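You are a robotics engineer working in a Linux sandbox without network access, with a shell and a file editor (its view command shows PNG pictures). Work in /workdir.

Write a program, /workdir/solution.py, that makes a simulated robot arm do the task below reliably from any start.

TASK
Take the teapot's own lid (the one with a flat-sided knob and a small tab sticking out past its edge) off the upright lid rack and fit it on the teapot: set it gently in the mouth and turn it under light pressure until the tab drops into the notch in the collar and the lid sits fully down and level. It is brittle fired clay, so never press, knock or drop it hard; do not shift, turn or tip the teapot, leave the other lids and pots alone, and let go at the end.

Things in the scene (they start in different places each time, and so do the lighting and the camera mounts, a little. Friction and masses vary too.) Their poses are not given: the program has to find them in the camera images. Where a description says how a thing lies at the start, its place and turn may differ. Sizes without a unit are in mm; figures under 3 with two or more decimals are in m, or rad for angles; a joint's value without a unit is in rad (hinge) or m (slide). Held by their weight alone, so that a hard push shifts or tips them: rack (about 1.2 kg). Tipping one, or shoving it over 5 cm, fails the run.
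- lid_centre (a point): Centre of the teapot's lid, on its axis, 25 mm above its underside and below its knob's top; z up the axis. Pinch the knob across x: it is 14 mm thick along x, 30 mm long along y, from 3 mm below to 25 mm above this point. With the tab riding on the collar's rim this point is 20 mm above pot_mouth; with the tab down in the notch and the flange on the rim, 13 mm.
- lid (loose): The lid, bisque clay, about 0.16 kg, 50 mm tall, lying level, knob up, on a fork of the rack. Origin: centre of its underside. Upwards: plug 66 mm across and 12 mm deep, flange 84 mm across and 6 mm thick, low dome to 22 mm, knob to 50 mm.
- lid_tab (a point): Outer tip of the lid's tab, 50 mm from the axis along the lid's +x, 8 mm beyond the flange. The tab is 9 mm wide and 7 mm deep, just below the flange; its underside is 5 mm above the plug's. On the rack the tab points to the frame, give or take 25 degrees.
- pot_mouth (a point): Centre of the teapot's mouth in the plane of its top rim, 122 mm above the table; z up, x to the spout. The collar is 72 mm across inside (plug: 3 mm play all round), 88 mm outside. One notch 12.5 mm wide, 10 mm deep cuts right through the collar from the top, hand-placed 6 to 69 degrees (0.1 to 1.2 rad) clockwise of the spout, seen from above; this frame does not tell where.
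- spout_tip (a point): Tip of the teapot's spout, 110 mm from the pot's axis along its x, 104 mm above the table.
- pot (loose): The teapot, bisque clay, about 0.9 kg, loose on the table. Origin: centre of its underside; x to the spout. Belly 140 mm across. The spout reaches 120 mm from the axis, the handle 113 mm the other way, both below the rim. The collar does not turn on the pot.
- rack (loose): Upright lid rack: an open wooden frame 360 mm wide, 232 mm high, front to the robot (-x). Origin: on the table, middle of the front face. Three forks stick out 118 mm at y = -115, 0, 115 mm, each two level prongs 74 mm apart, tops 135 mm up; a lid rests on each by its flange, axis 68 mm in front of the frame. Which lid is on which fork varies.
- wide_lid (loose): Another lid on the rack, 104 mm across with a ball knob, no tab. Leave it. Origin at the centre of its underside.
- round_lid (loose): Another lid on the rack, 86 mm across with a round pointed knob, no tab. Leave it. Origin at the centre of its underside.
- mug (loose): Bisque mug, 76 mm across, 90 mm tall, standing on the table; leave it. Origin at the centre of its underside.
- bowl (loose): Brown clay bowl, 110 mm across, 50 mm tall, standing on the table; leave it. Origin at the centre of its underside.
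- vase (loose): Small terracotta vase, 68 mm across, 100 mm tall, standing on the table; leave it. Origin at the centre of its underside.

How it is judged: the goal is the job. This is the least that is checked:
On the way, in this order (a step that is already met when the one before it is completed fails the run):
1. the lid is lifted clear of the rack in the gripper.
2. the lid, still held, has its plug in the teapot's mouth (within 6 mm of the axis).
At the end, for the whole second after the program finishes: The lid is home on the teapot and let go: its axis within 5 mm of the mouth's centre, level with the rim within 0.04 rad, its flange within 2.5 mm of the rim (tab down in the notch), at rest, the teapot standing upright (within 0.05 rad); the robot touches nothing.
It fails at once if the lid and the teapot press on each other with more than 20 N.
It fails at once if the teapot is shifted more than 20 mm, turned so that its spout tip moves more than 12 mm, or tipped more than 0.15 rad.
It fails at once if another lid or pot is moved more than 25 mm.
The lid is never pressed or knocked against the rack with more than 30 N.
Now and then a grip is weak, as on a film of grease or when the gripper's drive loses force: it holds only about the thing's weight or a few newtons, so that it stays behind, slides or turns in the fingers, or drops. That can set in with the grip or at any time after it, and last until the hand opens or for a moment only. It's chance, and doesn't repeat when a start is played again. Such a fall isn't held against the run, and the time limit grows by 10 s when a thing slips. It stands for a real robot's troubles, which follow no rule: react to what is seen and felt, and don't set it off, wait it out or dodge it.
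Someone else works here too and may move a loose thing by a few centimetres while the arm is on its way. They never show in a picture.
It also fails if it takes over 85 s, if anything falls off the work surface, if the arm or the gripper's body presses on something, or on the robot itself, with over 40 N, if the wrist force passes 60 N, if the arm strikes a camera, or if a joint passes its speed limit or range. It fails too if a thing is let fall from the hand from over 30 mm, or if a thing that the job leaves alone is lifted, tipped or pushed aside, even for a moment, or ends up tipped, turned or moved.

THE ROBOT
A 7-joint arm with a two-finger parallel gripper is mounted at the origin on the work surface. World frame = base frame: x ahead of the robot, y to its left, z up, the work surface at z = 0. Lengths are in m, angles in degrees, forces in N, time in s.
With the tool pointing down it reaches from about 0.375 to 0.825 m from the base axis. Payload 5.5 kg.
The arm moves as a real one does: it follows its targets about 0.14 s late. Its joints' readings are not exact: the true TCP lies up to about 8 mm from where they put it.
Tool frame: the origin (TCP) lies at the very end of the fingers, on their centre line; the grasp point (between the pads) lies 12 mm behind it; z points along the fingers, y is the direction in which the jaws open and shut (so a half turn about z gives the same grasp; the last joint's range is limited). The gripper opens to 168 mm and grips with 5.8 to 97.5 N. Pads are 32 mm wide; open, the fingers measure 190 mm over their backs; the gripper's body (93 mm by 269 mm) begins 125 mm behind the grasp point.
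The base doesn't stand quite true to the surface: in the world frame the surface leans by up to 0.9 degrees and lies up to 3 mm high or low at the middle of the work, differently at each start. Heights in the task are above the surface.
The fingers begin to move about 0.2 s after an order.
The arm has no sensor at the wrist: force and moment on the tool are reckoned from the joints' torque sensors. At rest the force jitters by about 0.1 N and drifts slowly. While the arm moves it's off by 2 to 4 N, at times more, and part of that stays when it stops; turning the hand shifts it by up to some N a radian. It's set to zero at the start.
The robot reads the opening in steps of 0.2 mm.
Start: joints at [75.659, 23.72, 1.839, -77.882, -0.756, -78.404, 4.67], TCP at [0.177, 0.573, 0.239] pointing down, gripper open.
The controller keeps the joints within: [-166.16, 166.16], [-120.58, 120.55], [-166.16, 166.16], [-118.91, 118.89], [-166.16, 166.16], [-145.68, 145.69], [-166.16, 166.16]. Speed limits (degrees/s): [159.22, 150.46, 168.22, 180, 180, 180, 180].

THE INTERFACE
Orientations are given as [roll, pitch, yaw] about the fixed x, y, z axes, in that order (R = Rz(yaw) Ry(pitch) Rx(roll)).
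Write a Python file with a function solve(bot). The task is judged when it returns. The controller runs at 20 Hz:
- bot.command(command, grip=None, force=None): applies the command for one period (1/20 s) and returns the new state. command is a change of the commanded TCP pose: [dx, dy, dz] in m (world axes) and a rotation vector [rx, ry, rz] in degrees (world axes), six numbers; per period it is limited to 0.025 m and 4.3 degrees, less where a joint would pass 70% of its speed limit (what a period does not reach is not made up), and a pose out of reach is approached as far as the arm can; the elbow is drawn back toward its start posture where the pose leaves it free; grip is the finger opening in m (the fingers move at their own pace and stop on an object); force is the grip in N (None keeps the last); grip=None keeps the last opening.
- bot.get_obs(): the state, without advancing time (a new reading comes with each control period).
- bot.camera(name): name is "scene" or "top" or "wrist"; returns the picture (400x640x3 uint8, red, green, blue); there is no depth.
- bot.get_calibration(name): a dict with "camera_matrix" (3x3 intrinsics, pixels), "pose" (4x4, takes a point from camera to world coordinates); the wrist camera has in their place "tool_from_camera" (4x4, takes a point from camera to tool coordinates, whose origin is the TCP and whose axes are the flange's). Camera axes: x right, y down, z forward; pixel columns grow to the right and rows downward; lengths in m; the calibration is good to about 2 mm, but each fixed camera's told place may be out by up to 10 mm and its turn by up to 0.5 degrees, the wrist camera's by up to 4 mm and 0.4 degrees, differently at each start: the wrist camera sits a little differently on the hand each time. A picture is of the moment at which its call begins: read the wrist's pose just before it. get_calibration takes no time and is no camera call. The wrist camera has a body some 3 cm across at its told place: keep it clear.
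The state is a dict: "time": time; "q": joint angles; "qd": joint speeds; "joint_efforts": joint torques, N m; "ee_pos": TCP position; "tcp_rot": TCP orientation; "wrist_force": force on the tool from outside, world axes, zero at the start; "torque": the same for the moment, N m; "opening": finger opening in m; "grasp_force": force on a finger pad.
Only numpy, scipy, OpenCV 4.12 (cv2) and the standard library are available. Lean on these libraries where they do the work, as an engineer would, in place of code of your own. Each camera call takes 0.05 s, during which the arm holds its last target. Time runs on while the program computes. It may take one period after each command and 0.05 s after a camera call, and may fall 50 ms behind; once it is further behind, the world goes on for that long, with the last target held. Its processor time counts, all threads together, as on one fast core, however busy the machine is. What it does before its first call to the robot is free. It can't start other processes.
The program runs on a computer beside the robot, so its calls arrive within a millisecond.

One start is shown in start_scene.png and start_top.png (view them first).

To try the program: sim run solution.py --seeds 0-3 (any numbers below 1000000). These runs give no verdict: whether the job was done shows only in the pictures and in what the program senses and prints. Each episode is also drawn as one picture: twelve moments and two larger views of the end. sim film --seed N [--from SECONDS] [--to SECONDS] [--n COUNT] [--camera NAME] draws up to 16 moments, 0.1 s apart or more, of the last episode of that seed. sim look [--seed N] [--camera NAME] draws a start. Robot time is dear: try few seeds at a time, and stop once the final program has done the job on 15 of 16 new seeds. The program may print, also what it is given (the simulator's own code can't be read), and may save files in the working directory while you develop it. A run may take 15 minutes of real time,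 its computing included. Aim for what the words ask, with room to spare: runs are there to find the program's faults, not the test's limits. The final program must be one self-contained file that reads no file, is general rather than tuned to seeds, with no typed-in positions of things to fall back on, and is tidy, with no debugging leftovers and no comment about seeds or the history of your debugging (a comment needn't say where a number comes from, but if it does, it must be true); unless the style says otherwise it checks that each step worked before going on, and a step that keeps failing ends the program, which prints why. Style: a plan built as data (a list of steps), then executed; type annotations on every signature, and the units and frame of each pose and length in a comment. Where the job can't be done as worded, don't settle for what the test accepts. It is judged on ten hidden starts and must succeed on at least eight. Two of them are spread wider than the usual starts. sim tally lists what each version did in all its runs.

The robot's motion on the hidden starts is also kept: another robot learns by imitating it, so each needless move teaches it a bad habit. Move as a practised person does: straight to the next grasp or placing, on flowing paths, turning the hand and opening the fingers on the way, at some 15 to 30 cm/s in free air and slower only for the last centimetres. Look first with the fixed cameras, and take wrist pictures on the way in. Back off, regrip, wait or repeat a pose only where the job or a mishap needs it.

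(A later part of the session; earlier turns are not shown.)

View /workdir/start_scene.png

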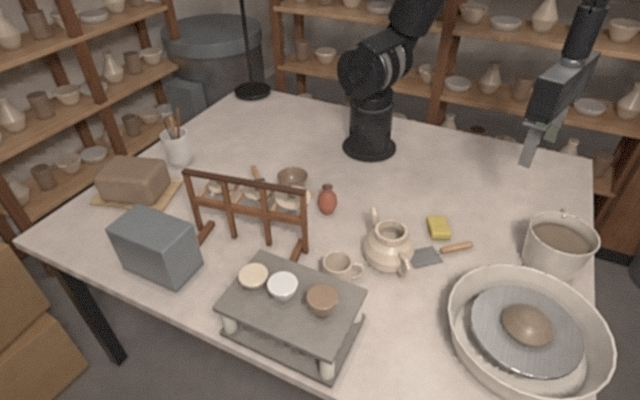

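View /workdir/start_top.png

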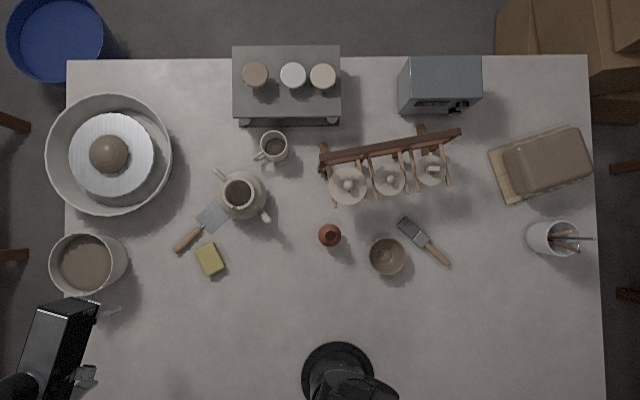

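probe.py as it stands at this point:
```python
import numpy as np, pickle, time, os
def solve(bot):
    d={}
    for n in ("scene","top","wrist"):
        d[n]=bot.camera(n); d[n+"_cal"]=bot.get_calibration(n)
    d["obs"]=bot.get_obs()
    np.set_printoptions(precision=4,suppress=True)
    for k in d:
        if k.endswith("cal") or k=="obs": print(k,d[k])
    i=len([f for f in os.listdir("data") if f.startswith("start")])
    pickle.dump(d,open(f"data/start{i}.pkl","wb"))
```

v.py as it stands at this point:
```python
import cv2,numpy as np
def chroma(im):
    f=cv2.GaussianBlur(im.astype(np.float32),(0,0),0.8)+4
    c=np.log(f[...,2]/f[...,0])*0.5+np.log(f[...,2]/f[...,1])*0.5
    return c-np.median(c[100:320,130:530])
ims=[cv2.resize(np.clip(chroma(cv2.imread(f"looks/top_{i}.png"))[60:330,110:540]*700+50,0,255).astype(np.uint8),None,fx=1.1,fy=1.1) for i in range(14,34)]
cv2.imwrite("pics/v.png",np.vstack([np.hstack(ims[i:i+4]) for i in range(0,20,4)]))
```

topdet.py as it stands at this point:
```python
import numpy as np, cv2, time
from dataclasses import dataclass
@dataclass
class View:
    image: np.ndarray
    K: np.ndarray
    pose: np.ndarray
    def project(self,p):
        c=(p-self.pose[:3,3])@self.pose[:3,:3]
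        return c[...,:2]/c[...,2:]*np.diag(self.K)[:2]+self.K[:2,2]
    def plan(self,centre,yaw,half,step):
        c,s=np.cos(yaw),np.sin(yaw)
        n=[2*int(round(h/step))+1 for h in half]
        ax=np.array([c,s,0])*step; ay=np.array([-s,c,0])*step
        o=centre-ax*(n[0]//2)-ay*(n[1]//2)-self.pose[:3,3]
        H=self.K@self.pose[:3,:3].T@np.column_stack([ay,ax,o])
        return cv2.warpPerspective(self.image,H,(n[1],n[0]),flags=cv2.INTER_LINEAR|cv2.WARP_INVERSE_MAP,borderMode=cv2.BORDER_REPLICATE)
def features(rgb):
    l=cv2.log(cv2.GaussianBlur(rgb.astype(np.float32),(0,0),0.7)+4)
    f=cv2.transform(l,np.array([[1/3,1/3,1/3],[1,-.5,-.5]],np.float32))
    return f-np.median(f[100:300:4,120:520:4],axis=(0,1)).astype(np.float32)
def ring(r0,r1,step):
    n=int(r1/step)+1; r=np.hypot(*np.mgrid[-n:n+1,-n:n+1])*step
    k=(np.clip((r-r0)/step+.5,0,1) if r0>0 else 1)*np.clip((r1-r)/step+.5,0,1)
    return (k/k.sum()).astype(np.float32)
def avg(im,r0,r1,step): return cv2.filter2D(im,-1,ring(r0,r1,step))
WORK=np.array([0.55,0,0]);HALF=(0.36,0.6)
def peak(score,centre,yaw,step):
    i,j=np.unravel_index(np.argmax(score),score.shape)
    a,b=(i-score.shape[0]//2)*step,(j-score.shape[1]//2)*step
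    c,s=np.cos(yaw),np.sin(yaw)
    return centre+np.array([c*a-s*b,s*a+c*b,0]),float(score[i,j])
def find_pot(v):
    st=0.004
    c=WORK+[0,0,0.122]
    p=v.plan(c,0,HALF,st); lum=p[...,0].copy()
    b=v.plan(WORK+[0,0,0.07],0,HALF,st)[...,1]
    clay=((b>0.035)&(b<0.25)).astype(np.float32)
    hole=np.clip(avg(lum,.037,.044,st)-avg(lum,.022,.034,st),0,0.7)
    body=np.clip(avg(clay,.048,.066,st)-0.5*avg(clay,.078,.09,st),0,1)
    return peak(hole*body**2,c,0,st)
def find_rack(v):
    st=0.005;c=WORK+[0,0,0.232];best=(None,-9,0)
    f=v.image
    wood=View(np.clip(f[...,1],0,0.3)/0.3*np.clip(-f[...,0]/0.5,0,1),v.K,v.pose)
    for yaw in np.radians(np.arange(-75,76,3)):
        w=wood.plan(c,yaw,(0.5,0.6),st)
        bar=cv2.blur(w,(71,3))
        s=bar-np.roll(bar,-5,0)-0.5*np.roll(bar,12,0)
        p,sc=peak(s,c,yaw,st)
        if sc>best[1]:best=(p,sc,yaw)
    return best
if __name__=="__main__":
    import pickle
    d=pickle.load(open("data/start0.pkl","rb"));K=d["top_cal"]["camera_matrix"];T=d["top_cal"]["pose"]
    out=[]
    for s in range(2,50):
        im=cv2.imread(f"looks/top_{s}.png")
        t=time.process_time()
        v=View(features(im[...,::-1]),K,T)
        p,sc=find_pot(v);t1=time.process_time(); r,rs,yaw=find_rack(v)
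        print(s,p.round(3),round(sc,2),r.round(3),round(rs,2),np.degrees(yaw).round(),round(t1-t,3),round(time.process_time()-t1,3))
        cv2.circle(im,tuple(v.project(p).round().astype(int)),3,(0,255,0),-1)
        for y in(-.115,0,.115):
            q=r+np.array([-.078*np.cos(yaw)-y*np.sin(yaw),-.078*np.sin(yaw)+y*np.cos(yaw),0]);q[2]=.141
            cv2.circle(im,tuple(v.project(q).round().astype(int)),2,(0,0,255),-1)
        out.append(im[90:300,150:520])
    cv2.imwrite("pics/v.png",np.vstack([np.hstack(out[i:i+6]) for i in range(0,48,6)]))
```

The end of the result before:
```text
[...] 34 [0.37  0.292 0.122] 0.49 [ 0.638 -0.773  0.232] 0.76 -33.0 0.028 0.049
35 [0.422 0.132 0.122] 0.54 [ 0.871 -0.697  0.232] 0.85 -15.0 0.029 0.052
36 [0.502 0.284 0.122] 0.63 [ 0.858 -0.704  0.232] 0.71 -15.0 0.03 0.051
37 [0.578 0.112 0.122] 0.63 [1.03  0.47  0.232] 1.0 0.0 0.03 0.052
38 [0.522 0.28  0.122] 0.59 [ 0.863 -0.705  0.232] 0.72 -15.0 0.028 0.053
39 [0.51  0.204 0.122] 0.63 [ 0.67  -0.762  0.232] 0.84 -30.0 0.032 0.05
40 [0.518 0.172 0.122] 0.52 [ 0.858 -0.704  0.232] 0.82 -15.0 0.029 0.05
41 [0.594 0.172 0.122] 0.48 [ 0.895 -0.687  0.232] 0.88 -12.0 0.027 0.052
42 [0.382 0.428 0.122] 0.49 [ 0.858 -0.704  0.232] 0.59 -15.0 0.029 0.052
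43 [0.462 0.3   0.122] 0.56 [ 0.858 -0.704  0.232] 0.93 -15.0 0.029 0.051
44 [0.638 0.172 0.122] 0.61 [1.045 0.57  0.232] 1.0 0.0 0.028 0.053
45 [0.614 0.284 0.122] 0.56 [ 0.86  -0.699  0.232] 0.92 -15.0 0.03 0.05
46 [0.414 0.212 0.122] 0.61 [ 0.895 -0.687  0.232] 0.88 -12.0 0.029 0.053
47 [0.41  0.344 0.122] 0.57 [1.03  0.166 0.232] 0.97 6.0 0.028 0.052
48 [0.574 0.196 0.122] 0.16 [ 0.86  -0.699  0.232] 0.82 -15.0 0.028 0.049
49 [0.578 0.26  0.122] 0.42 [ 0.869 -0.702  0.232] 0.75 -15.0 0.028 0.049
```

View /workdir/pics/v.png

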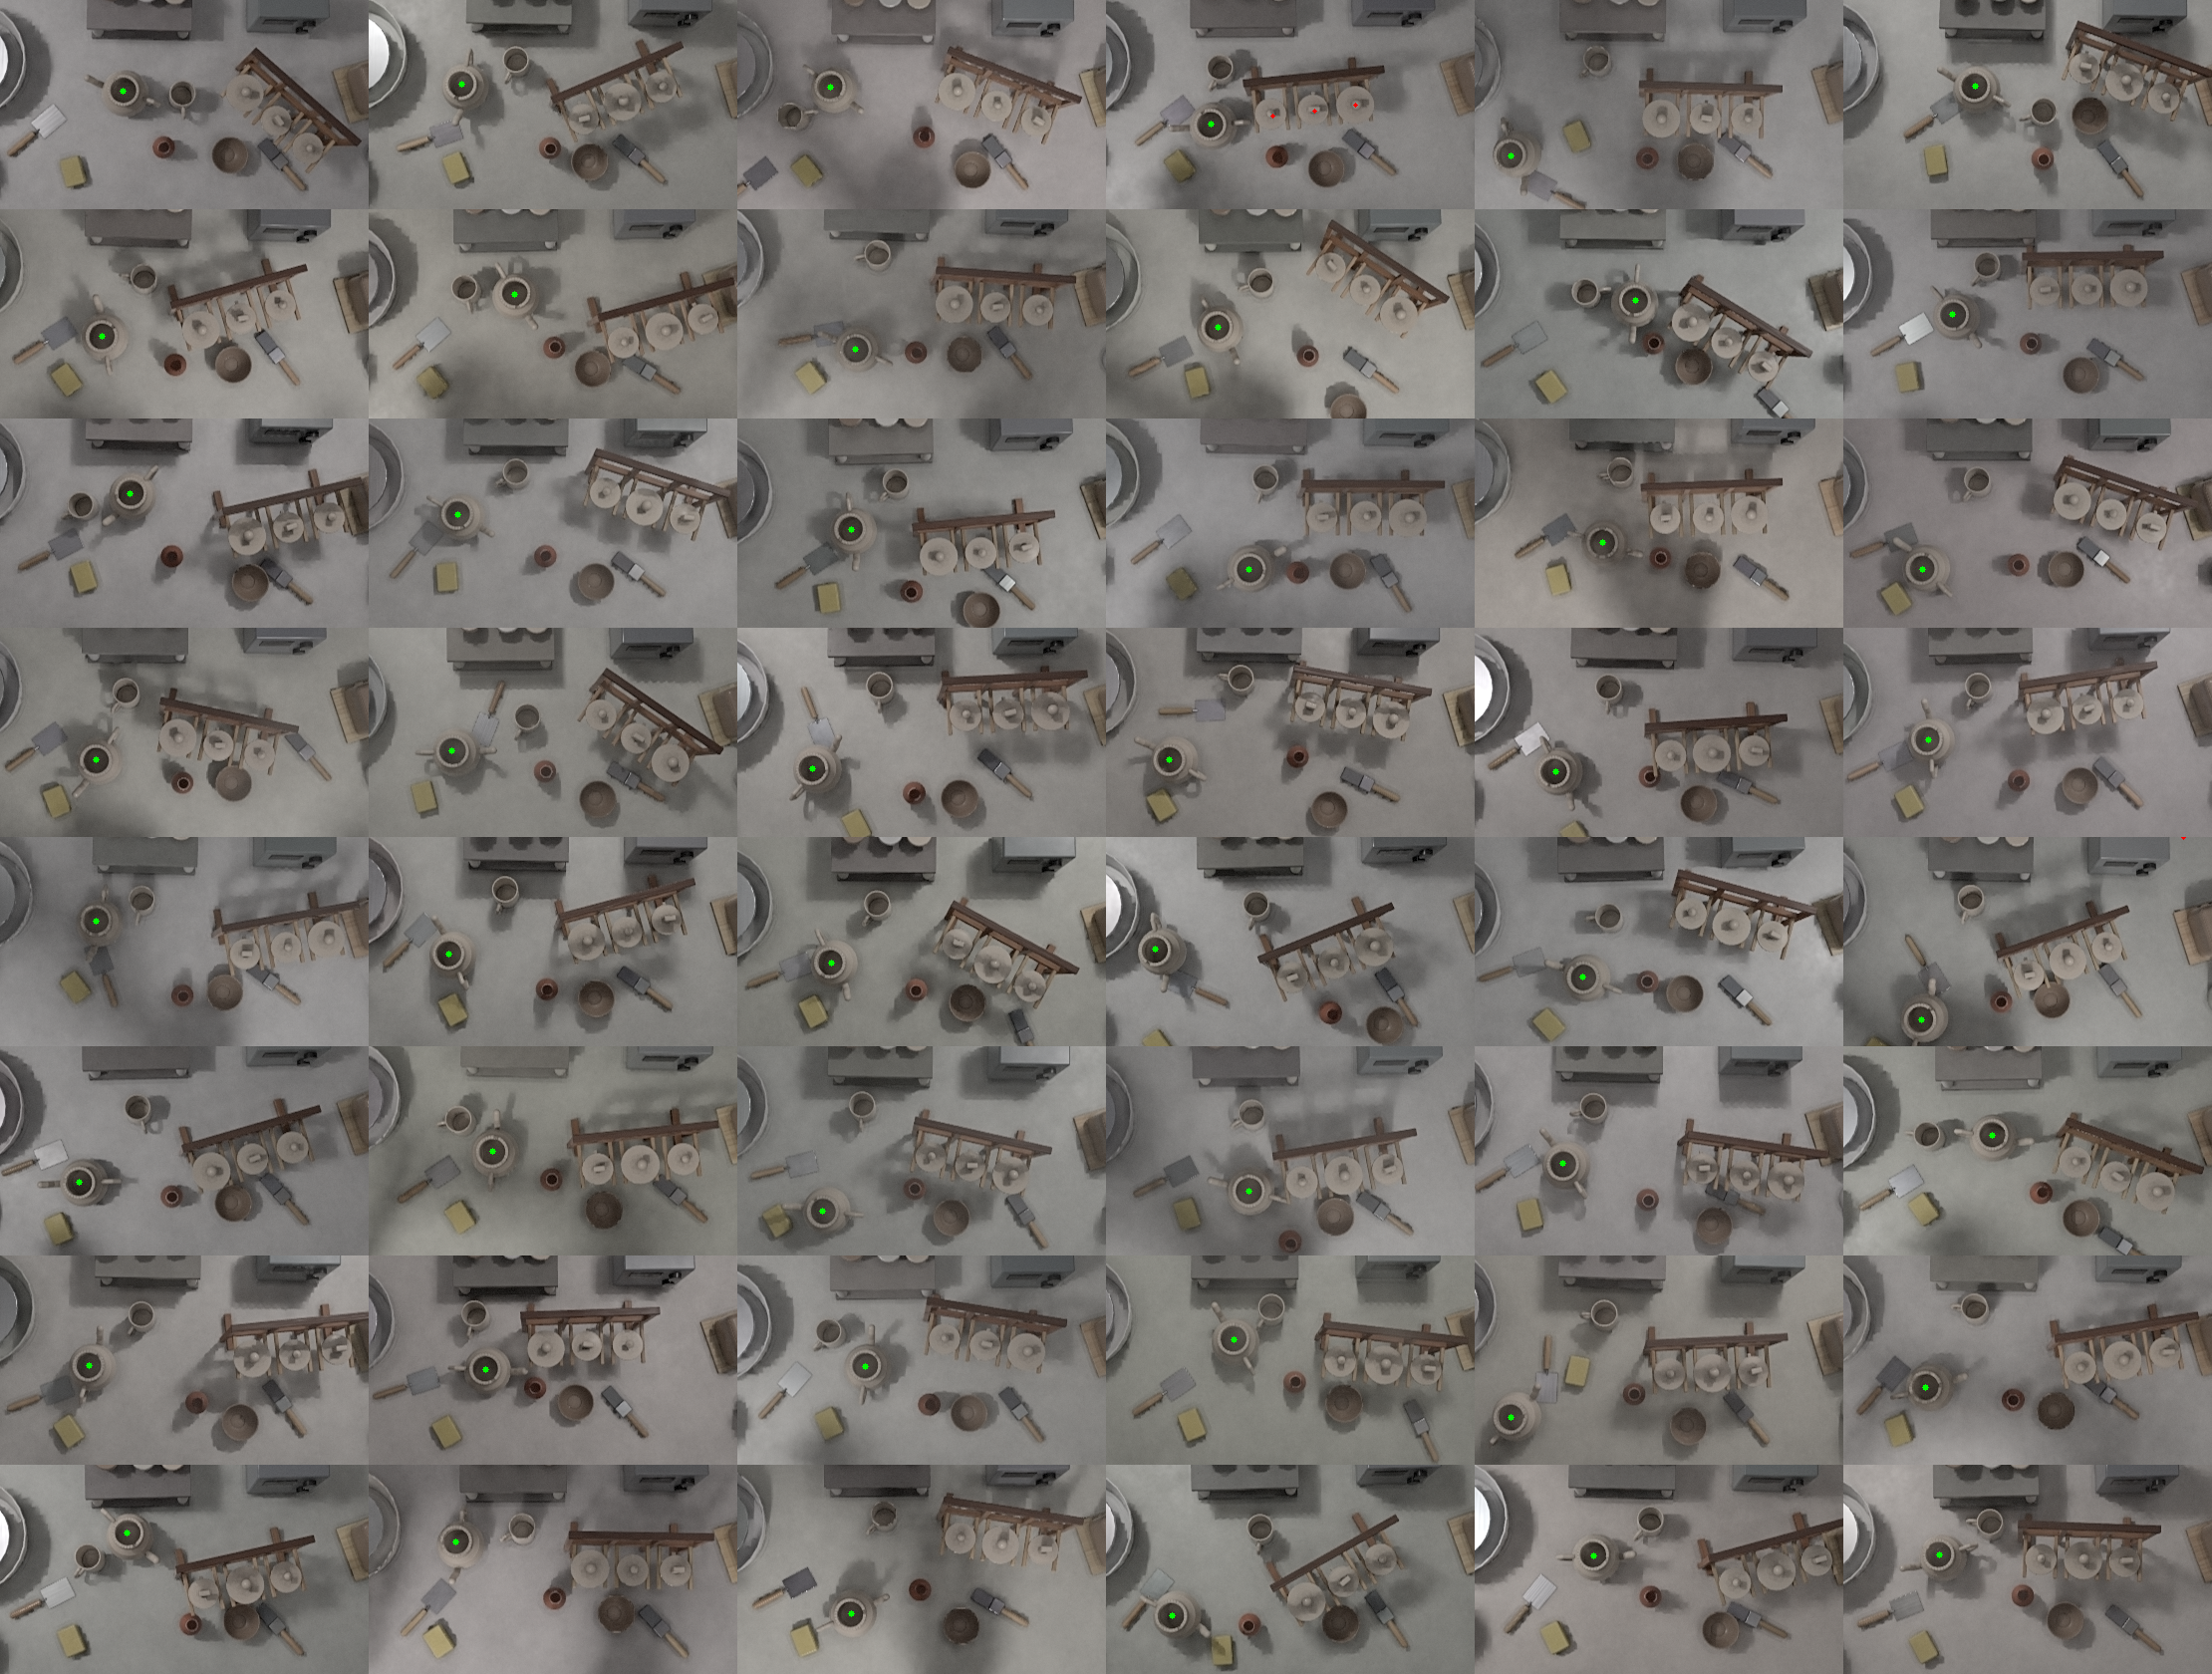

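```bash
cd /workdir; python3 - <<'E'
s=open("topdet.py").read()
a=s.index("def find_rack"); b=s.index('if __name__')
s=s[:a]+'''def find_rack(v):
    st=0.005;c=WORK+[0,0,0.232];best=(None,-9,0)
    f=v.image
    wood=View(np.clip(f[...,1]/0.3,0,1)*np.clip(-f[...,0]/0.5,0,1),v.K,v.pose)
    clay=View(np.clip(f[...,1]/0.05,0,1)*np.clip((0.25-f[...,1])/0.08,0,1)*np.clip((f[...,0]+0.5)/0.25,0,1),v.K,v.pose)
    for yaw in np.radians(np.arange(-75,76,3)):
        bar=cv2.blur(wood.plan(c,yaw,(0.45,0.55),st),(71,3))
        bar=np.clip(bar-np.roll(bar,-5,0),0,1)
        d=np.roll(cv2.blur(clay.plan(WORK+[0,0,.141],yaw,(0.45,0.55),st),(12,12)),16,0)
        s=bar*d*np.roll(d,23,1)*np.roll(d,-23,1)
        p,sc=peak(s,c,yaw,st)
        if sc>best[1]:best=(p,sc,yaw)
    return best
'''+s[b:]
s=s.replace("clay=((b>0.035)&(b<0.25)).astype(np.float32)","clay=np.clip(b/0.04,0,1)*(b<0.3)")
open("topdet.py","w").write(s)
E
python3 topdet.py
```

View /workdir/pics/v.png

```text
2 [0.574 0.184 0.122] 0.57 [ 0.55  -0.269  0.232] 0.74 -42.0 0.041 0.091
3 [0.594 0.272 0.122] 0.51 [ 0.599 -0.142  0.232] 0.53 21.0 0.031 0.091
4 [0.586 0.268 0.122] 0.47 [ 0.587 -0.223  0.232] 0.48 -21.0 0.034 0.076
5 [0.478 0.236 0.122] 0.5 [ 0.587 -0.021  0.232] 0.72 6.0 0.029 0.097
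6 [0.398 0.428 0.122] 0.4 [ 0.564 -0.111  0.232] 0.43 -3.0 0.031 0.094
7 [0.586 0.16  0.122] 0.55 [ 0.665 -0.258  0.232] 0.65 -21.0 0.028 0.1
8 [0.474 0.244 0.122] 0.58 [ 0.591 -0.134  0.232] 0.61 15.0 0.032 0.102
9 [0.59  0.12  0.122] 0.52 [ 0.555 -0.268  0.232] 0.74 15.0 0.034 0.101
10 [0.438 0.2   0.122] 0.41 [ 0.615 -0.193  0.232] 0.57 -6.0 0.033 0.106
11 [0.498 0.216 0.122] 0.57 [ 0.652 -0.234  0.232] 0.59 -36.0 0.033 0.087
12 [0.57  0.08  0.122] 0.43 [ 0.507 -0.204  0.232] 0.43 -33.0 0.034 0.093
13 [0.534 0.224 0.122] 0.52 [ 0.665 -0.13   0.232] 0.6 0.0 0.029 0.086
14 [0.618 0.164 0.122] 0.54 [ 0.583 -0.254  0.232] 0.39 12.0 0.031 0.091
15 [0.562 0.28  0.122] 0.47 [ 0.645 -0.257  0.232] 0.37 -18.0 0.03 0.083
16 [0.518 0.212 0.122] 0.56 [ 0.522 -0.127  0.232] 0.58 3.0 0.027 0.087
17 [0.406 0.132 0.122] 0.48 [ 0.615 -0.195  0.232] 0.57 0.0 0.028 0.096
18 [0.482 0.172 0.122] 0.36 [ 0.615 -0.095  0.232] 0.23 0.0 0.033 0.096
19 [0.41  0.308 0.122] 0.38 [ 0.624 -0.226  0.232] 0.21 -21.0 0.034 0.102
20 [0.462 0.26  0.122] 0.56 [ 0.559 -0.104  0.232] 0.37 -12.0 0.029 0.087
21 [0.486 0.296 0.122] 0.51 [ 0.581 -0.239  0.232] 0.66 -36.0 0.032 0.099
22 [0.438 0.32  0.122] 0.51 [ 0.65  -0.195  0.232] 0.51 0.0 0.032 0.106
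23 [0.462 0.352 0.122] 0.52 [ 0.646 -0.174  0.232] 0.24 -12.0 0.032 0.105
24 [0.43  0.308 0.122] 0.53 [ 0.542 -0.126  0.232] 0.72 3.0 0.033 0.103
25 [0.518 0.292 0.122] 0.45 [ 0.658 -0.119  0.232] 0.27 6.0 0.03 0.094
26 [0.594 0.26  0.122] 0.41 [ 0.581 -0.258  0.232] 0.44 9.0 0.026 0.103
27 [0.502 0.304 0.122] 0.59 [ 0.621 -0.167  0.232] 0.43 15.0 0.029 0.099
28 [0.478 0.268 0.122] 0.57 [ 0.526 -0.211  0.232] 0.53 -30.0 0.026 0.099
29 [0.518 0.392 0.122] 0.51 [ 0.535 -0.059  0.232] 0.39 21.0 0.03 0.093
30 [0.438 0.228 0.122] 0.51 [ 0.643 -0.199  0.232] 0.54 -18.0 0.03 0.105
31 [0.322 0.312 0.122] 0.43 [ 0.546 -0.07   0.232] 0.66 18.0 0.033 0.104
32 [0.45  0.308 0.122] 0.57 [ 0.574 -0.149  0.232] 0.62 15.0 0.032 0.108
33 [0.534 0.184 0.122] 0.51 [ 0.564 -0.225  0.232] 0.68 6.0 0.034 0.1
34 [0.37  0.288 0.122] 0.43 [ 0.556 -0.131  0.232] 0.37 -15.0 0.03 0.087
35 [0.422 0.132 0.122] 0.39 [ 0.533 -0.119  0.232] 0.49 9.0 0.027 0.099
36 [0.502 0.284 0.122] 0.56 [ 0.531 -0.215  0.232] 0.43 -9.0 0.029 0.094
37 [0.578 0.112 0.122] 0.58 [ 0.531 -0.244  0.232] 0.82 -21.0 0.031 0.095
38 [0.522 0.28  0.122] 0.56 [ 0.606 -0.291  0.232] 0.24 6.0 0.032 0.105
39 [0.51  0.204 0.122] 0.5 [ 0.635 -0.065  0.232] 0.31 0.0 0.025 0.107
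40 [0.518 0.172 0.122] 0.47 [ 0.644 -0.158  0.232] 0.61 -12.0 0.033 0.105
41 [0.594 0.172 0.122] 0.4 [ 0.581 -0.23   0.232] 0.38 -6.0 0.032 0.103
42 [0.382 0.428 0.122] 0.46 [ 0.567 -0.124  0.232] 0.29 3.0 0.034 0.093
43 [0.462 0.3   0.122] 0.5 [ 0.598 -0.24   0.232] 0.76 9.0 0.035 0.096
44 [0.638 0.172 0.122] 0.48 [ 0.559 -0.136  0.232] 0.75 12.0 0.027 0.091
45 [0.614 0.284 0.122] 0.53 [ 0.599 -0.208  0.232] 0.76 -3.0 0.032 0.09
46 [0.414 0.216 0.122] 0.58 [ 0.667 -0.221  0.232] 0.61 -9.0 0.029 0.091
47 [0.41  0.348 0.122] 0.52 [ 0.557 -0.092  0.232] 0.44 27.0 0.028 0.095
48 [0.574 0.196 0.122] 0.38 [ 0.591 -0.289  0.232] 0.21 15.0 0.033 0.095
49 [0.578 0.264 0.122] 0.46 [ 0.624 -0.124  0.232] 0.56 -3.0 0.037 0.091
```

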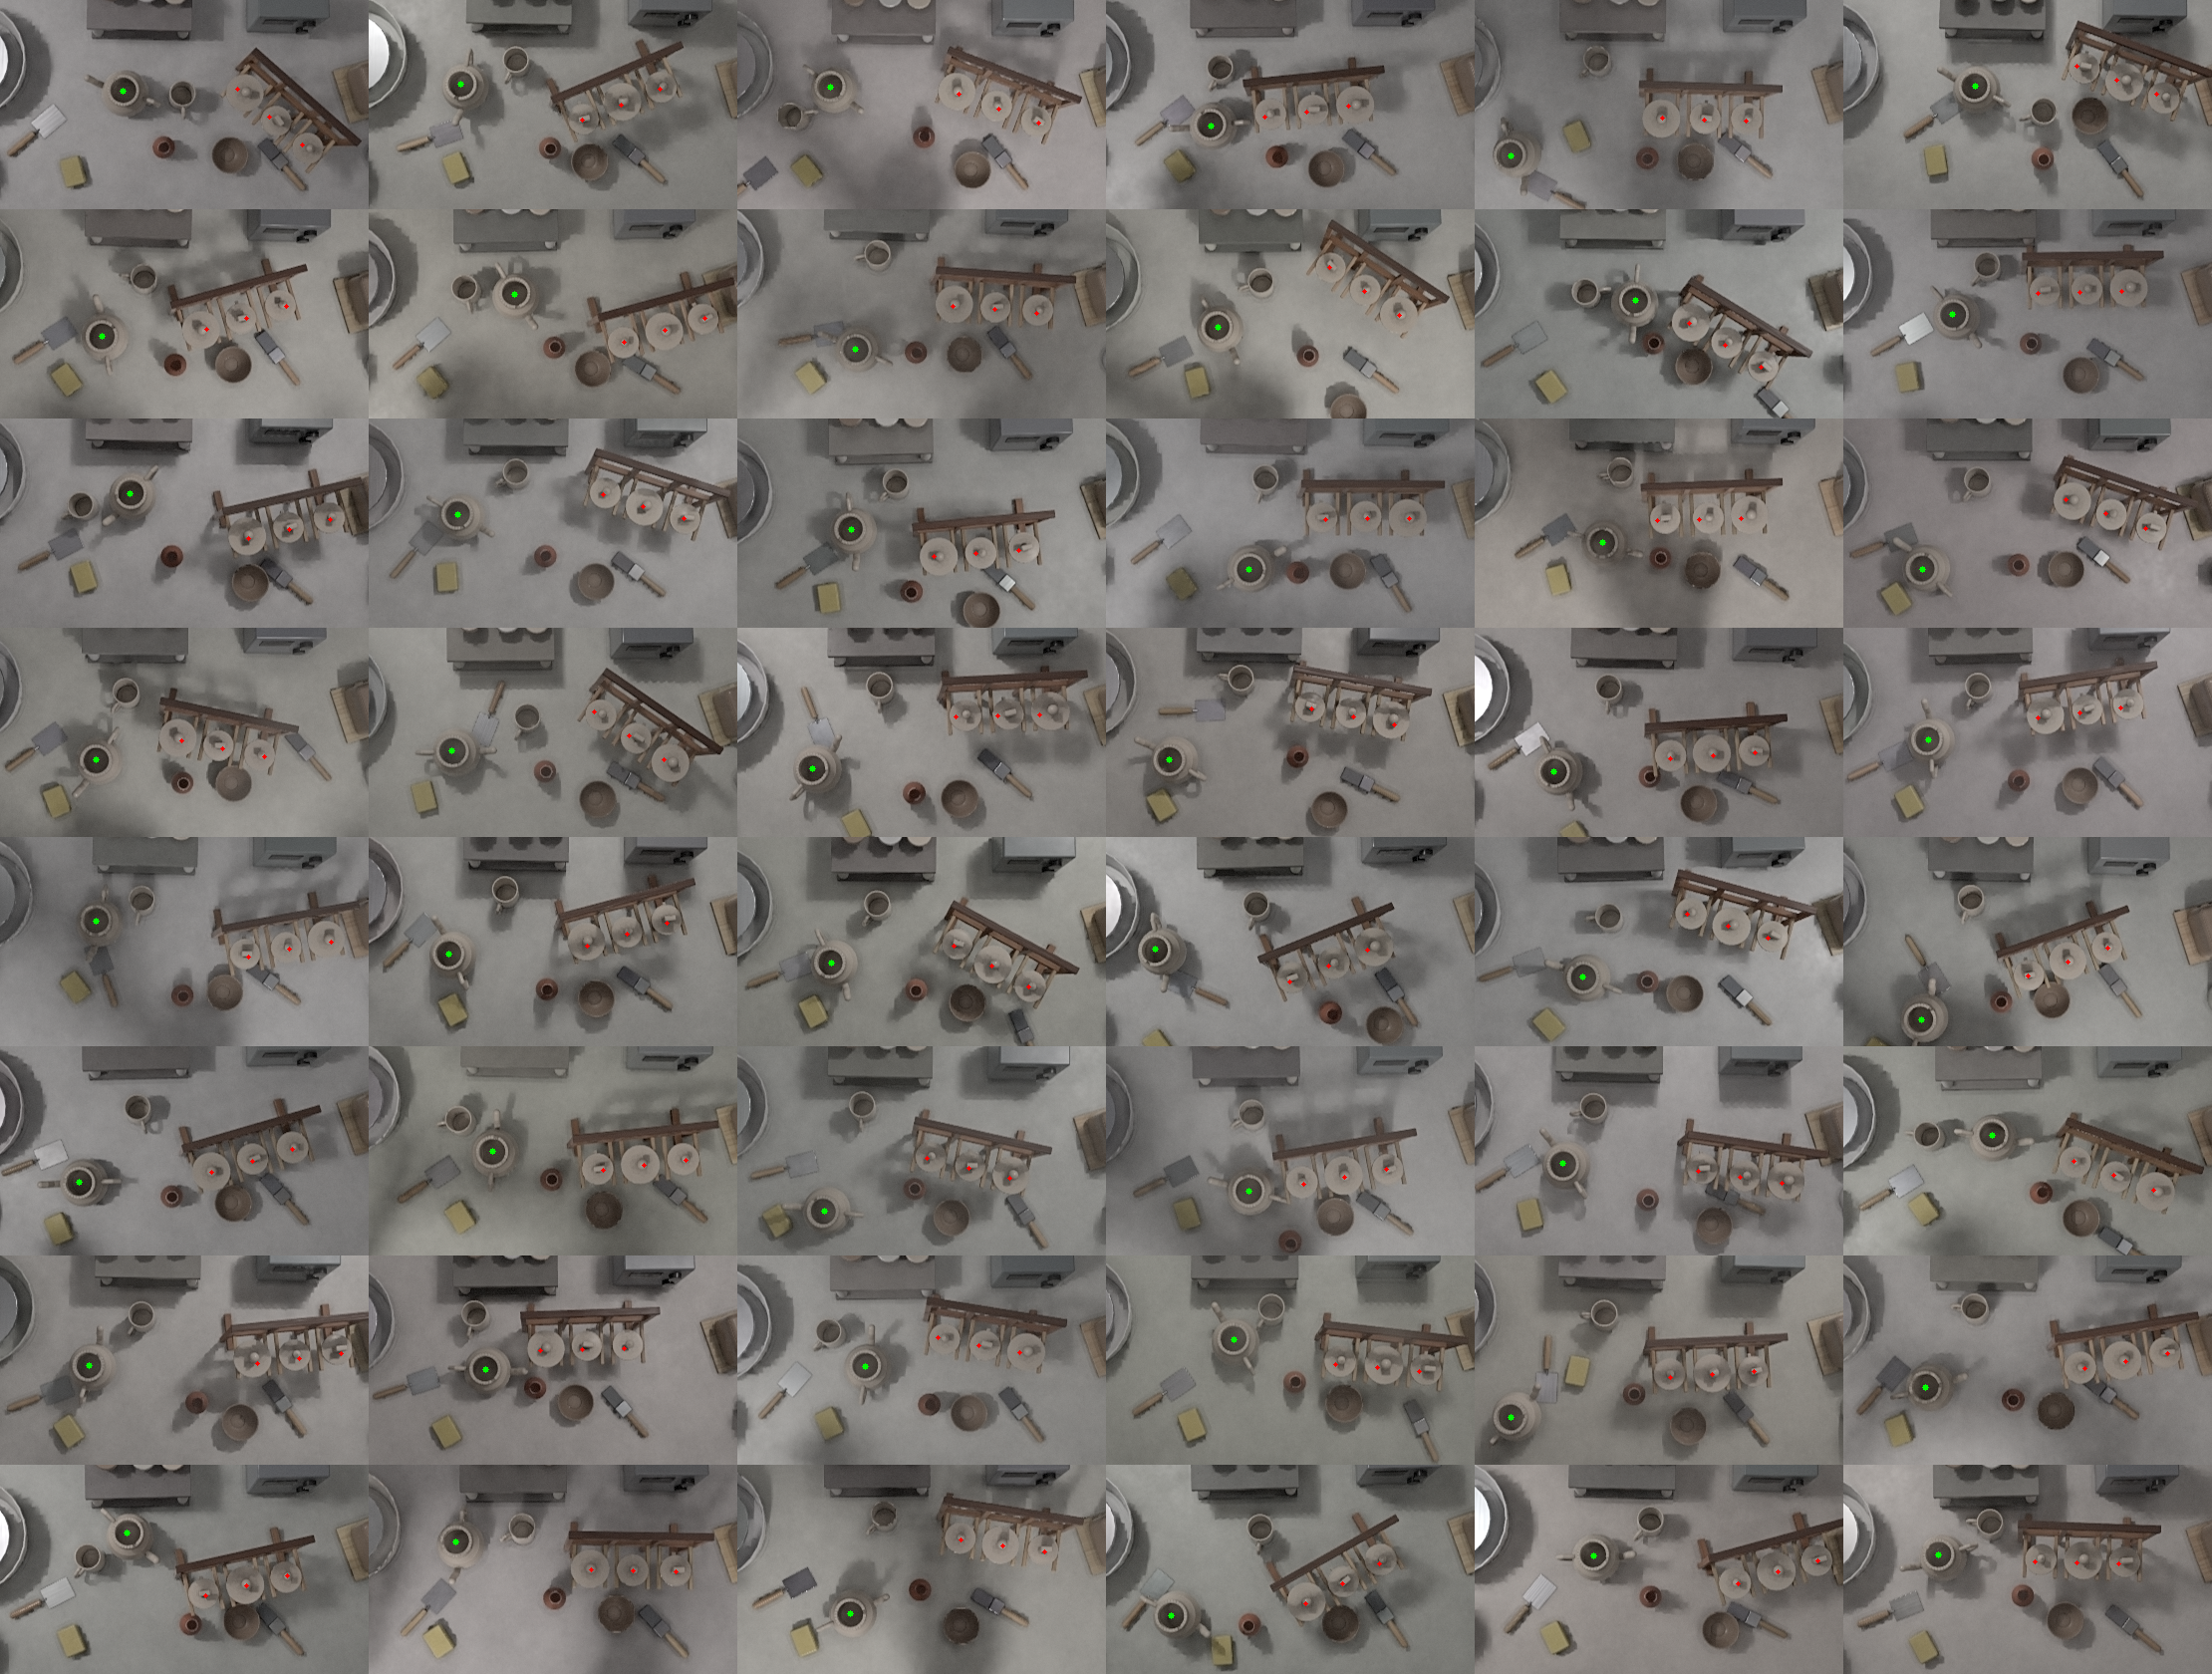

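```bash
cd /workdir; python3 - <<'E'
s=open("topdet.py").read(); s=s[:s.index('if __name__')]
s+='''
import pickle,os
from scipy.spatial.transform import Rotation as Rot
def solve(bot):
    cal=bot.get_calibration("top"); wc=bot.get_calibration("wrist")
    top=bot.camera("top")
    v=View(features(top),cal["camera_matrix"],cal["pose"])
    pot,_=find_pot(v); r,_,yaw=find_rack(v)
    lids=[r+np.array([-.078*np.cos(yaw)-y*np.sin(yaw),-.078*np.sin(yaw)+y*np.cos(yaw),0]) for y in(.115,0,-.115)]
    o=bot.get_obs(); cur=np.r_[o["ee_pos"],o["tcp_rot"][2]]
    shots=[];log=[]
    def shot():
        o=bot.get_obs(); shots.append((o,bot.camera("wrist")))
    def go(g,T,grip,every=5):
        nonlocal cur
        a=cur.copy(); n=int(T*20)
        for i in range(1,n+1):
            u=i/n;u=u*u*(3-2*u); nx=a+(g-a)*u; d=nx-cur; cur=nx
            o=bot.command([*d[:3],0,0,d[3]],grip=grip); log.append((cur.copy(),o))
            if i%every==0: shot()
    i=len([f for f in os.listdir("data") if f.startswith("fly")])
    Y=np.degrees(yaw)+(90 if i%2==0 else -90)
    go(np.r_[lids[1][:2],0.28,Y],3.2,0.045)
    go(np.r_[lids[1][:2],0.21,Y],0.8,0.045,4)
    go(cur,0.5,0.045,10)
    go(np.r_[lids[0][:2],0.21,Y],0.8,0.045,16);go(cur,0.4,0.045,8)
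    go(np.r_[lids[2][:2],0.21,Y],1.2,0.045,24);go(cur,0.4,0.045,8)
    pickle.dump(dict(top=top,cal=cal,wc=wc,shots=shots,log=log,pot=pot,lids=lids,yaw=yaw),open(f"data/fly{i}.pkl","wb"))
'''
open("probe.py","w").write(s)
E
sim run probe.py --seeds 2-3
cat > v.py <<'E'
import pickle,cv2,numpy as np,sys
for k in (0,1):
    d=pickle.load(open(f"data/fly{k}.pkl","rb"))
    ims=[s[1][:310,:,::-1] for s in d["shots"]][1:]
    while len(ims)%4: ims.append(ims[0]*0)
    cv2.imwrite(f"pics/v{k}.png",np.vstack([np.hstack(ims[i:i+4]) for i in range(0,len(ims),4)]))
    np.set_printoptions(precision=4,suppress=True,linewidth=200)
    for c,o in d["log"][::6]: print(o["time"],c,o["ee_pos"],o["tcp_rot"],o["q"][6].round(1),o["wrist_force"].round(1),round(o["opening"],4))
E
python3 v.py
```

View /workdir/pics/v0.png

View /workdir/pics/v1.png

```text
seed 2: ran (9.7 s)
  peaks (forces smoothed over 0.04 s; joint_speed as a share of its limit): {'wrist_N': 3.02, 'joint_speed': 0.33}
seed 3: ran (9.7 s)
  peaks (forces smoothed over 0.04 s; joint_speed as a share of its limit): {'wrist_N': 2.73, 'joint_speed': 0.4}
seed 2 drawn, picture: /workdir/pics/film_4_2.png
seed 3 drawn, picture: /workdir/pics/film_4_3.png
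2 run
0.1 [ 0.1773  0.5724  0.238  72.8092] [0.1771 0.573  0.238 ] [-179.9989    0.0526   72.8276] 4.7 [ 0.  -0.1 -0.1] 0.1677
0.45 [ 0.1883  0.5461  0.2394 72.0011] [0.1816 0.5592 0.2383] [179.9438   0.1714  72.5706] 4.0 [-0.8  1.4  0.4] 0.1333
0.8 [ 0.2132  0.4863  0.2425 70.1702] [0.2025 0.5135 0.2424] [179.9784  -0.0746  71.0102] 1.6 [-0.7  2.3 -0.4] 0.0568
1.15 [ 0.2486  0.4012  0.2469 67.562 ] [0.2327 0.4407 0.246 ] [179.9941  -0.0765  68.8791] -2.9 [-1.1  1.8 -0.1] 0.045
1.5 [ 0.2912  0.2988  0.2522 64.4218] [0.2719 0.3465 0.2507] [-179.976    -0.0595   66.0871] -9.8 [-0.8  0.7 -0.5] 0.045
1.9 [ 0.3378  0.187   0.258  60.9953] [0.3253 0.2251 0.2574] [-179.9602   -0.5667   61.9052] -21.6 [ 0.7 -2.6  0.5] 0.045
2.25 [ 0.3849  0.0739  0.2639 57.5278] [0.3692 0.1139 0.2628] [179.8542  -0.5027  58.54  ] -35.3 [-2.1 -0.5  0.2] 0.045
2.6 [ 0.4292 -0.0326  0.2694 54.2649] [0.4123 0.0094 0.268 ] [179.8263  -0.4272  55.4819] -51.0 [-1.   0.1  0.5] 0.045
2.95 [ 0.4674 -0.1243  0.2742 51.4521] [ 0.4513 -0.0888  0.2737] [179.701   -0.309   52.3032] -63.9 [-0.8  0.5 -0.9] 0.045
3.3 [ 0.4961 -0.1934  0.2777 49.3348] [ 0.4836 -0.1687  0.2787] [179.5674  -0.2011  49.7989] -71.3 [-1.1 -0.6  1.2] 0.045
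3.7 [ 0.5121 -0.2318  0.2797 48.1585] [ 0.5078 -0.2262  0.2814] [179.5603  -0.2249  47.9588] -74.5 [ 0.  -1.6  0.6] 0.045
4.0 [ 0.5143 -0.237   0.2735 48.    ] [ 0.5145 -0.2361  0.28  ] [179.9278  -0.0885  48.1018] -74.8 [-0.  -0.8  0. ] 0.045
4.4 [ 0.5143 -0.237   0.2385 48.    ] [ 0.5139 -0.2358  0.2507] [-179.9248   -0.0145   48.0575] -74.2 [1.9 0.  0.7] 0.045
4.75 [ 0.5143 -0.237   0.2108 48.    ] [ 0.5141 -0.2365  0.2193] [-179.9806   -0.0138   48.0019] -74.0 [-0.2 -0.5 -0.5] 0.045
5.1 [ 0.5143 -0.237   0.21   48.    ] [ 0.5141 -0.2368  0.2087] [-179.8425    0.1157   47.9916] -73.5 [ 0.3 -1.4 -0.4] 0.045
5.45 [ 0.5151 -0.236   0.21   48.    ] [ 0.5145 -0.2367  0.2105] [-179.9989   -0.0141   48.0005] -72.9 [-1.4 -0.6  0.5] 0.045
5.75 [ 0.5456 -0.2022  0.21   48.    ] [ 0.5282 -0.2236  0.2115] [179.7304  -0.1221  47.5564] -70.2 [-2.6 -3.1 -0.9] 0.045
6.05 [ 0.5841 -0.1594  0.21   48.    ] [ 0.5705 -0.177   0.2118] [179.6876  -0.2295  47.9302] -64.1 [-1.7 -1.2  0.5] 0.045
6.4 [ 0.5912 -0.1515  0.21   48.    ] [ 0.5913 -0.1513  0.2103] [179.9592  -0.0229  48.0619] -60.8 [-0.4 -2.7 -0. ] 0.045
6.75 [ 0.5904 -0.1524  0.21   48.    ] [ 0.5929 -0.1509  0.2101] [179.9655  -0.0129  48.0706] -60.3 [ 0.6 -1.1 -0.6] 0.045
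7.05 [ 0.5596 -0.1866  0.21   48.    ] [ 0.5762 -0.1645  0.2097] [-179.7206    0.0615   48.2663] -62.1 [ 1.   0.4 -0.5] 0.045
7.35 [ 0.5047 -0.2476  0.21   48.    ] [ 0.5289 -0.2196  0.2111] [-179.929     0.1859   48.2301] -68.6 [ 0.4  1.1 -0.1] 0.045
7.65 [ 0.4546 -0.3033  0.21   48.    ] [ 0.4733 -0.2813  0.2115] [-179.9312    0.1817   48.0823] -76.8 [-0.2 -1.6 -1.4] 0.045
8.0 [ 0.4373 -0.3224  0.21   48.    ] [ 0.4374 -0.3216  0.2111] [-179.9699    0.0946   47.8322] -82.3 [ 0.3 -2.   0. ] 0.045
8.3 [ 0.4373 -0.3224  0.21   48.    ] [ 0.4375 -0.3214  0.2105] [-179.9696   -0.0723   48.0108] -82.5 [-0.4 -0.  -0.5] 0.045
Traceback (most recent call last):
  File "/workdir/v.py", line 3, in <module>
    d=pickle.load(open(f"data/fly{k}.pkl","rb"))
                  ~~~~^^^^^^^^^^^^^^^^^^^^^^^^^
FileNotFoundError: [Errno 2] No such file or directory: 'data/fly1.pkl'
```

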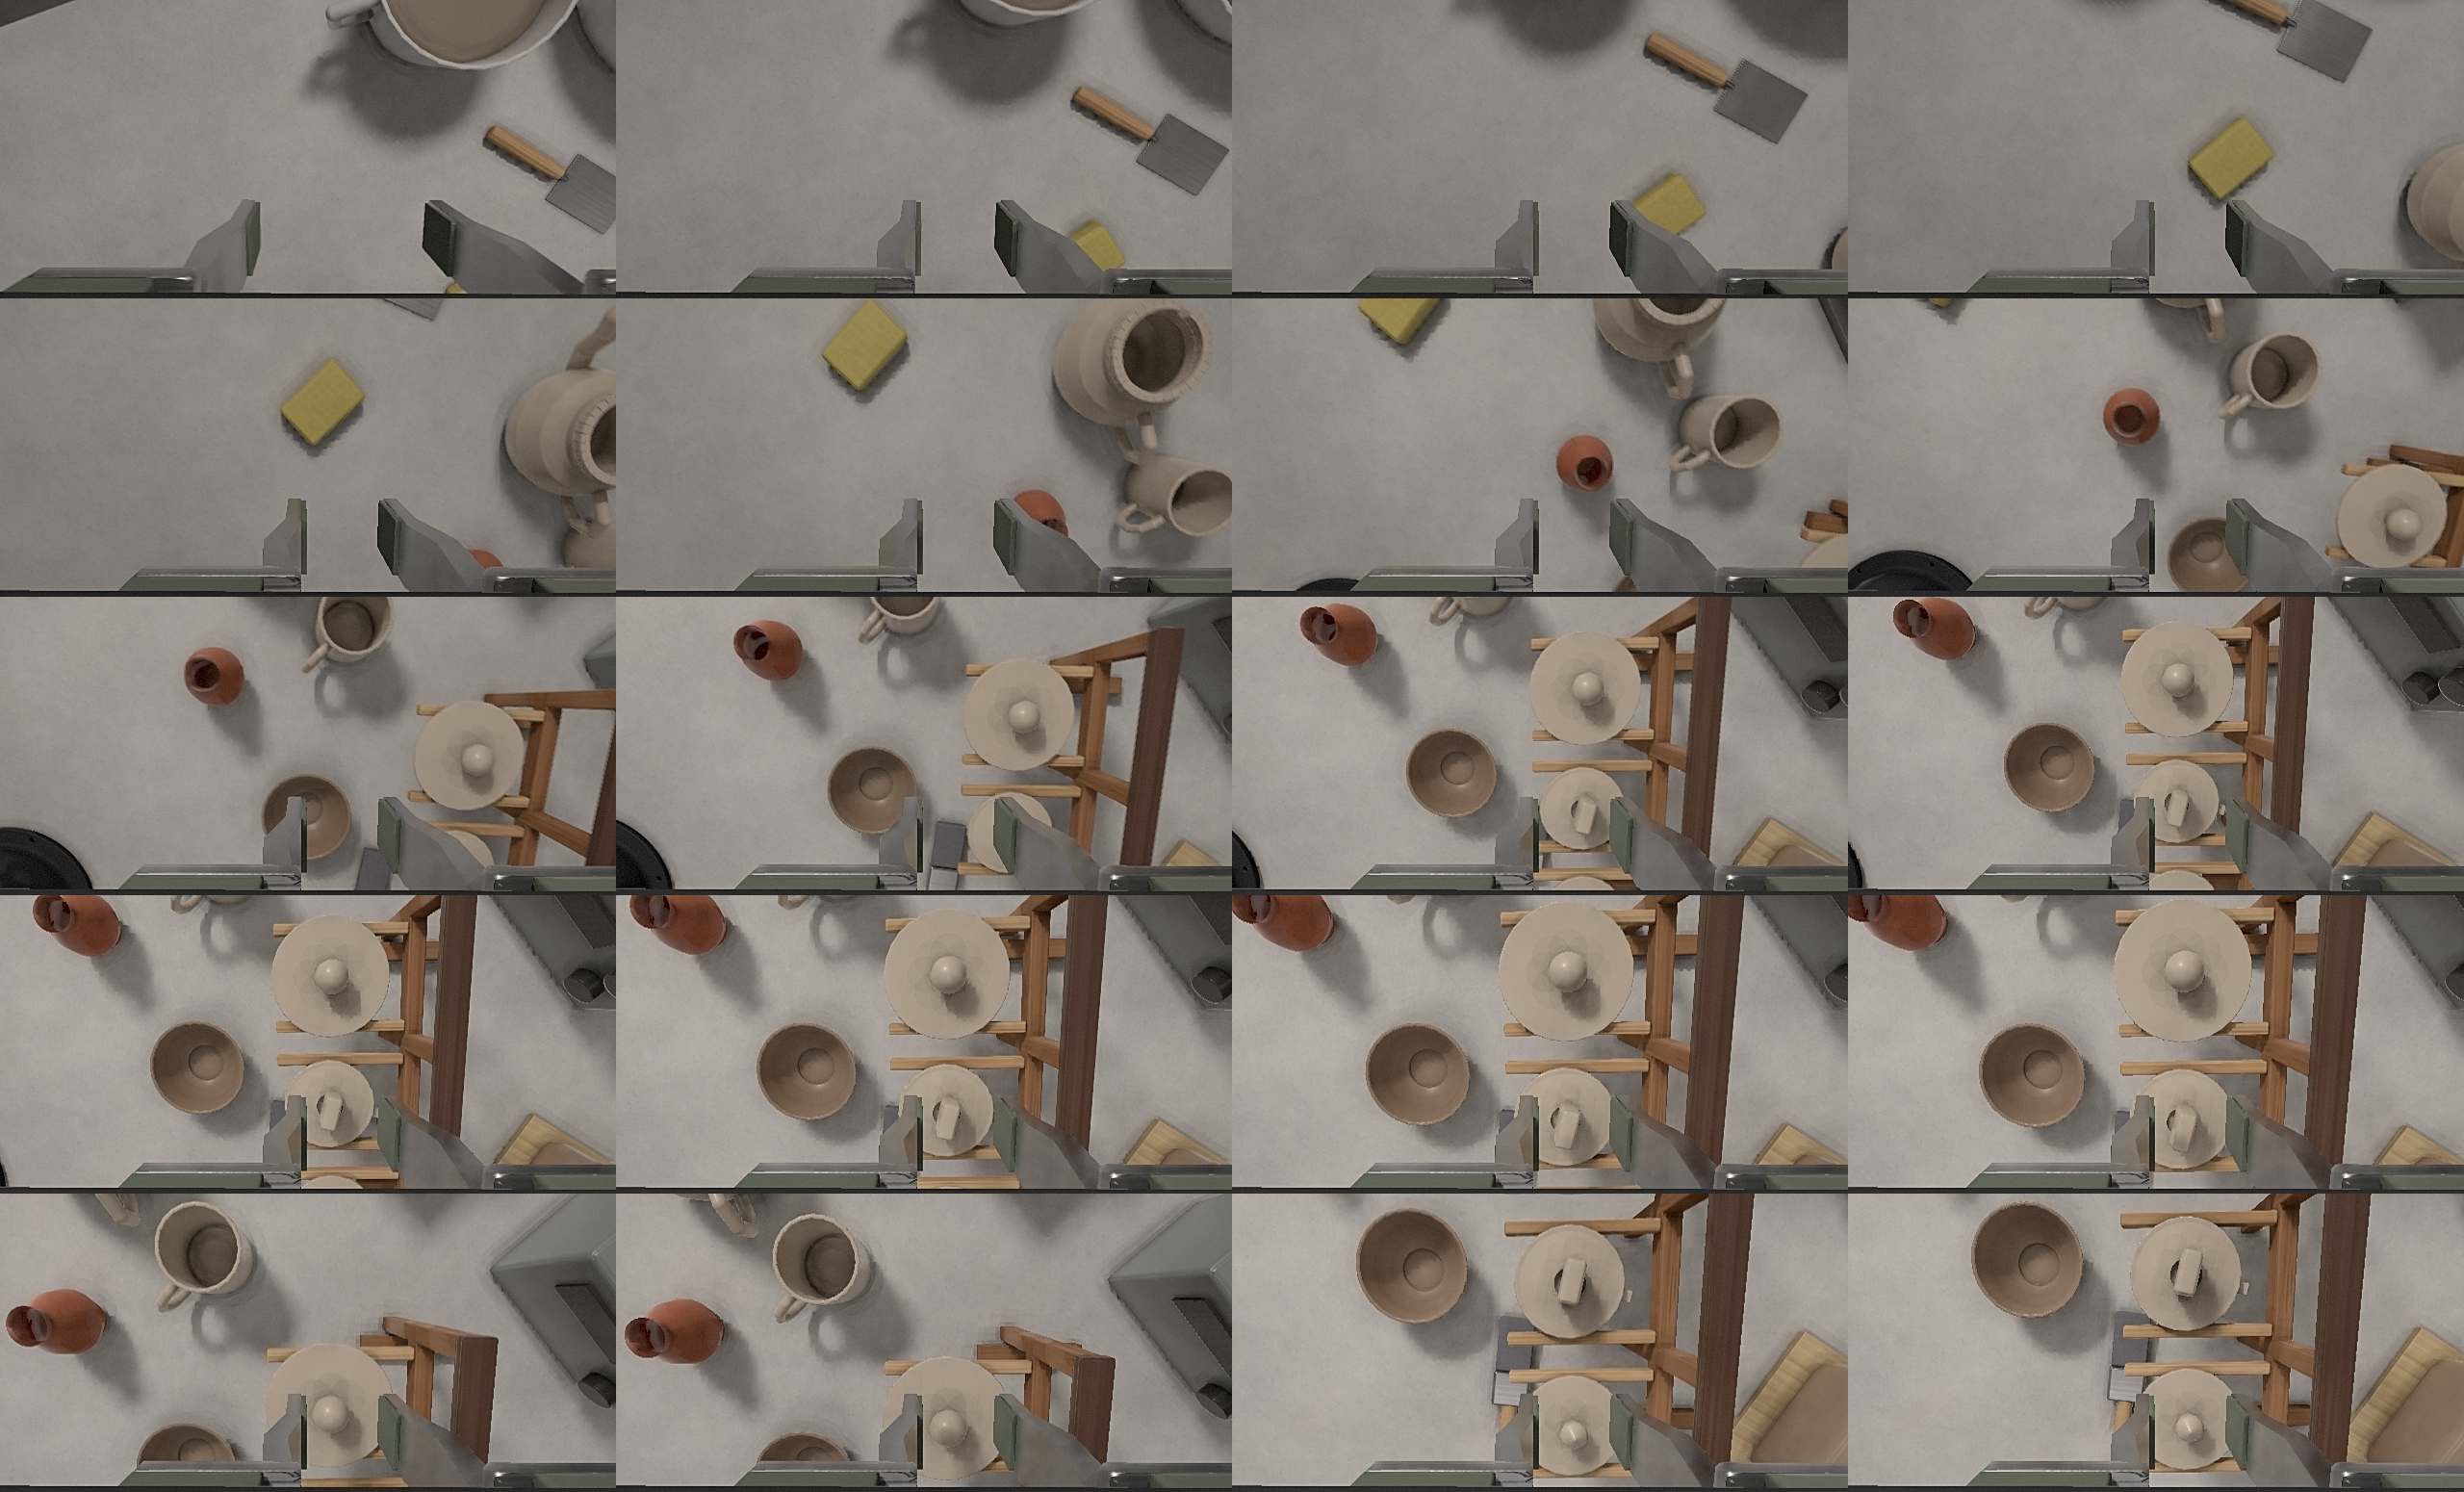

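```text
The path /workdir/pics/v1.png does not exist. Please provide a valid path.
```

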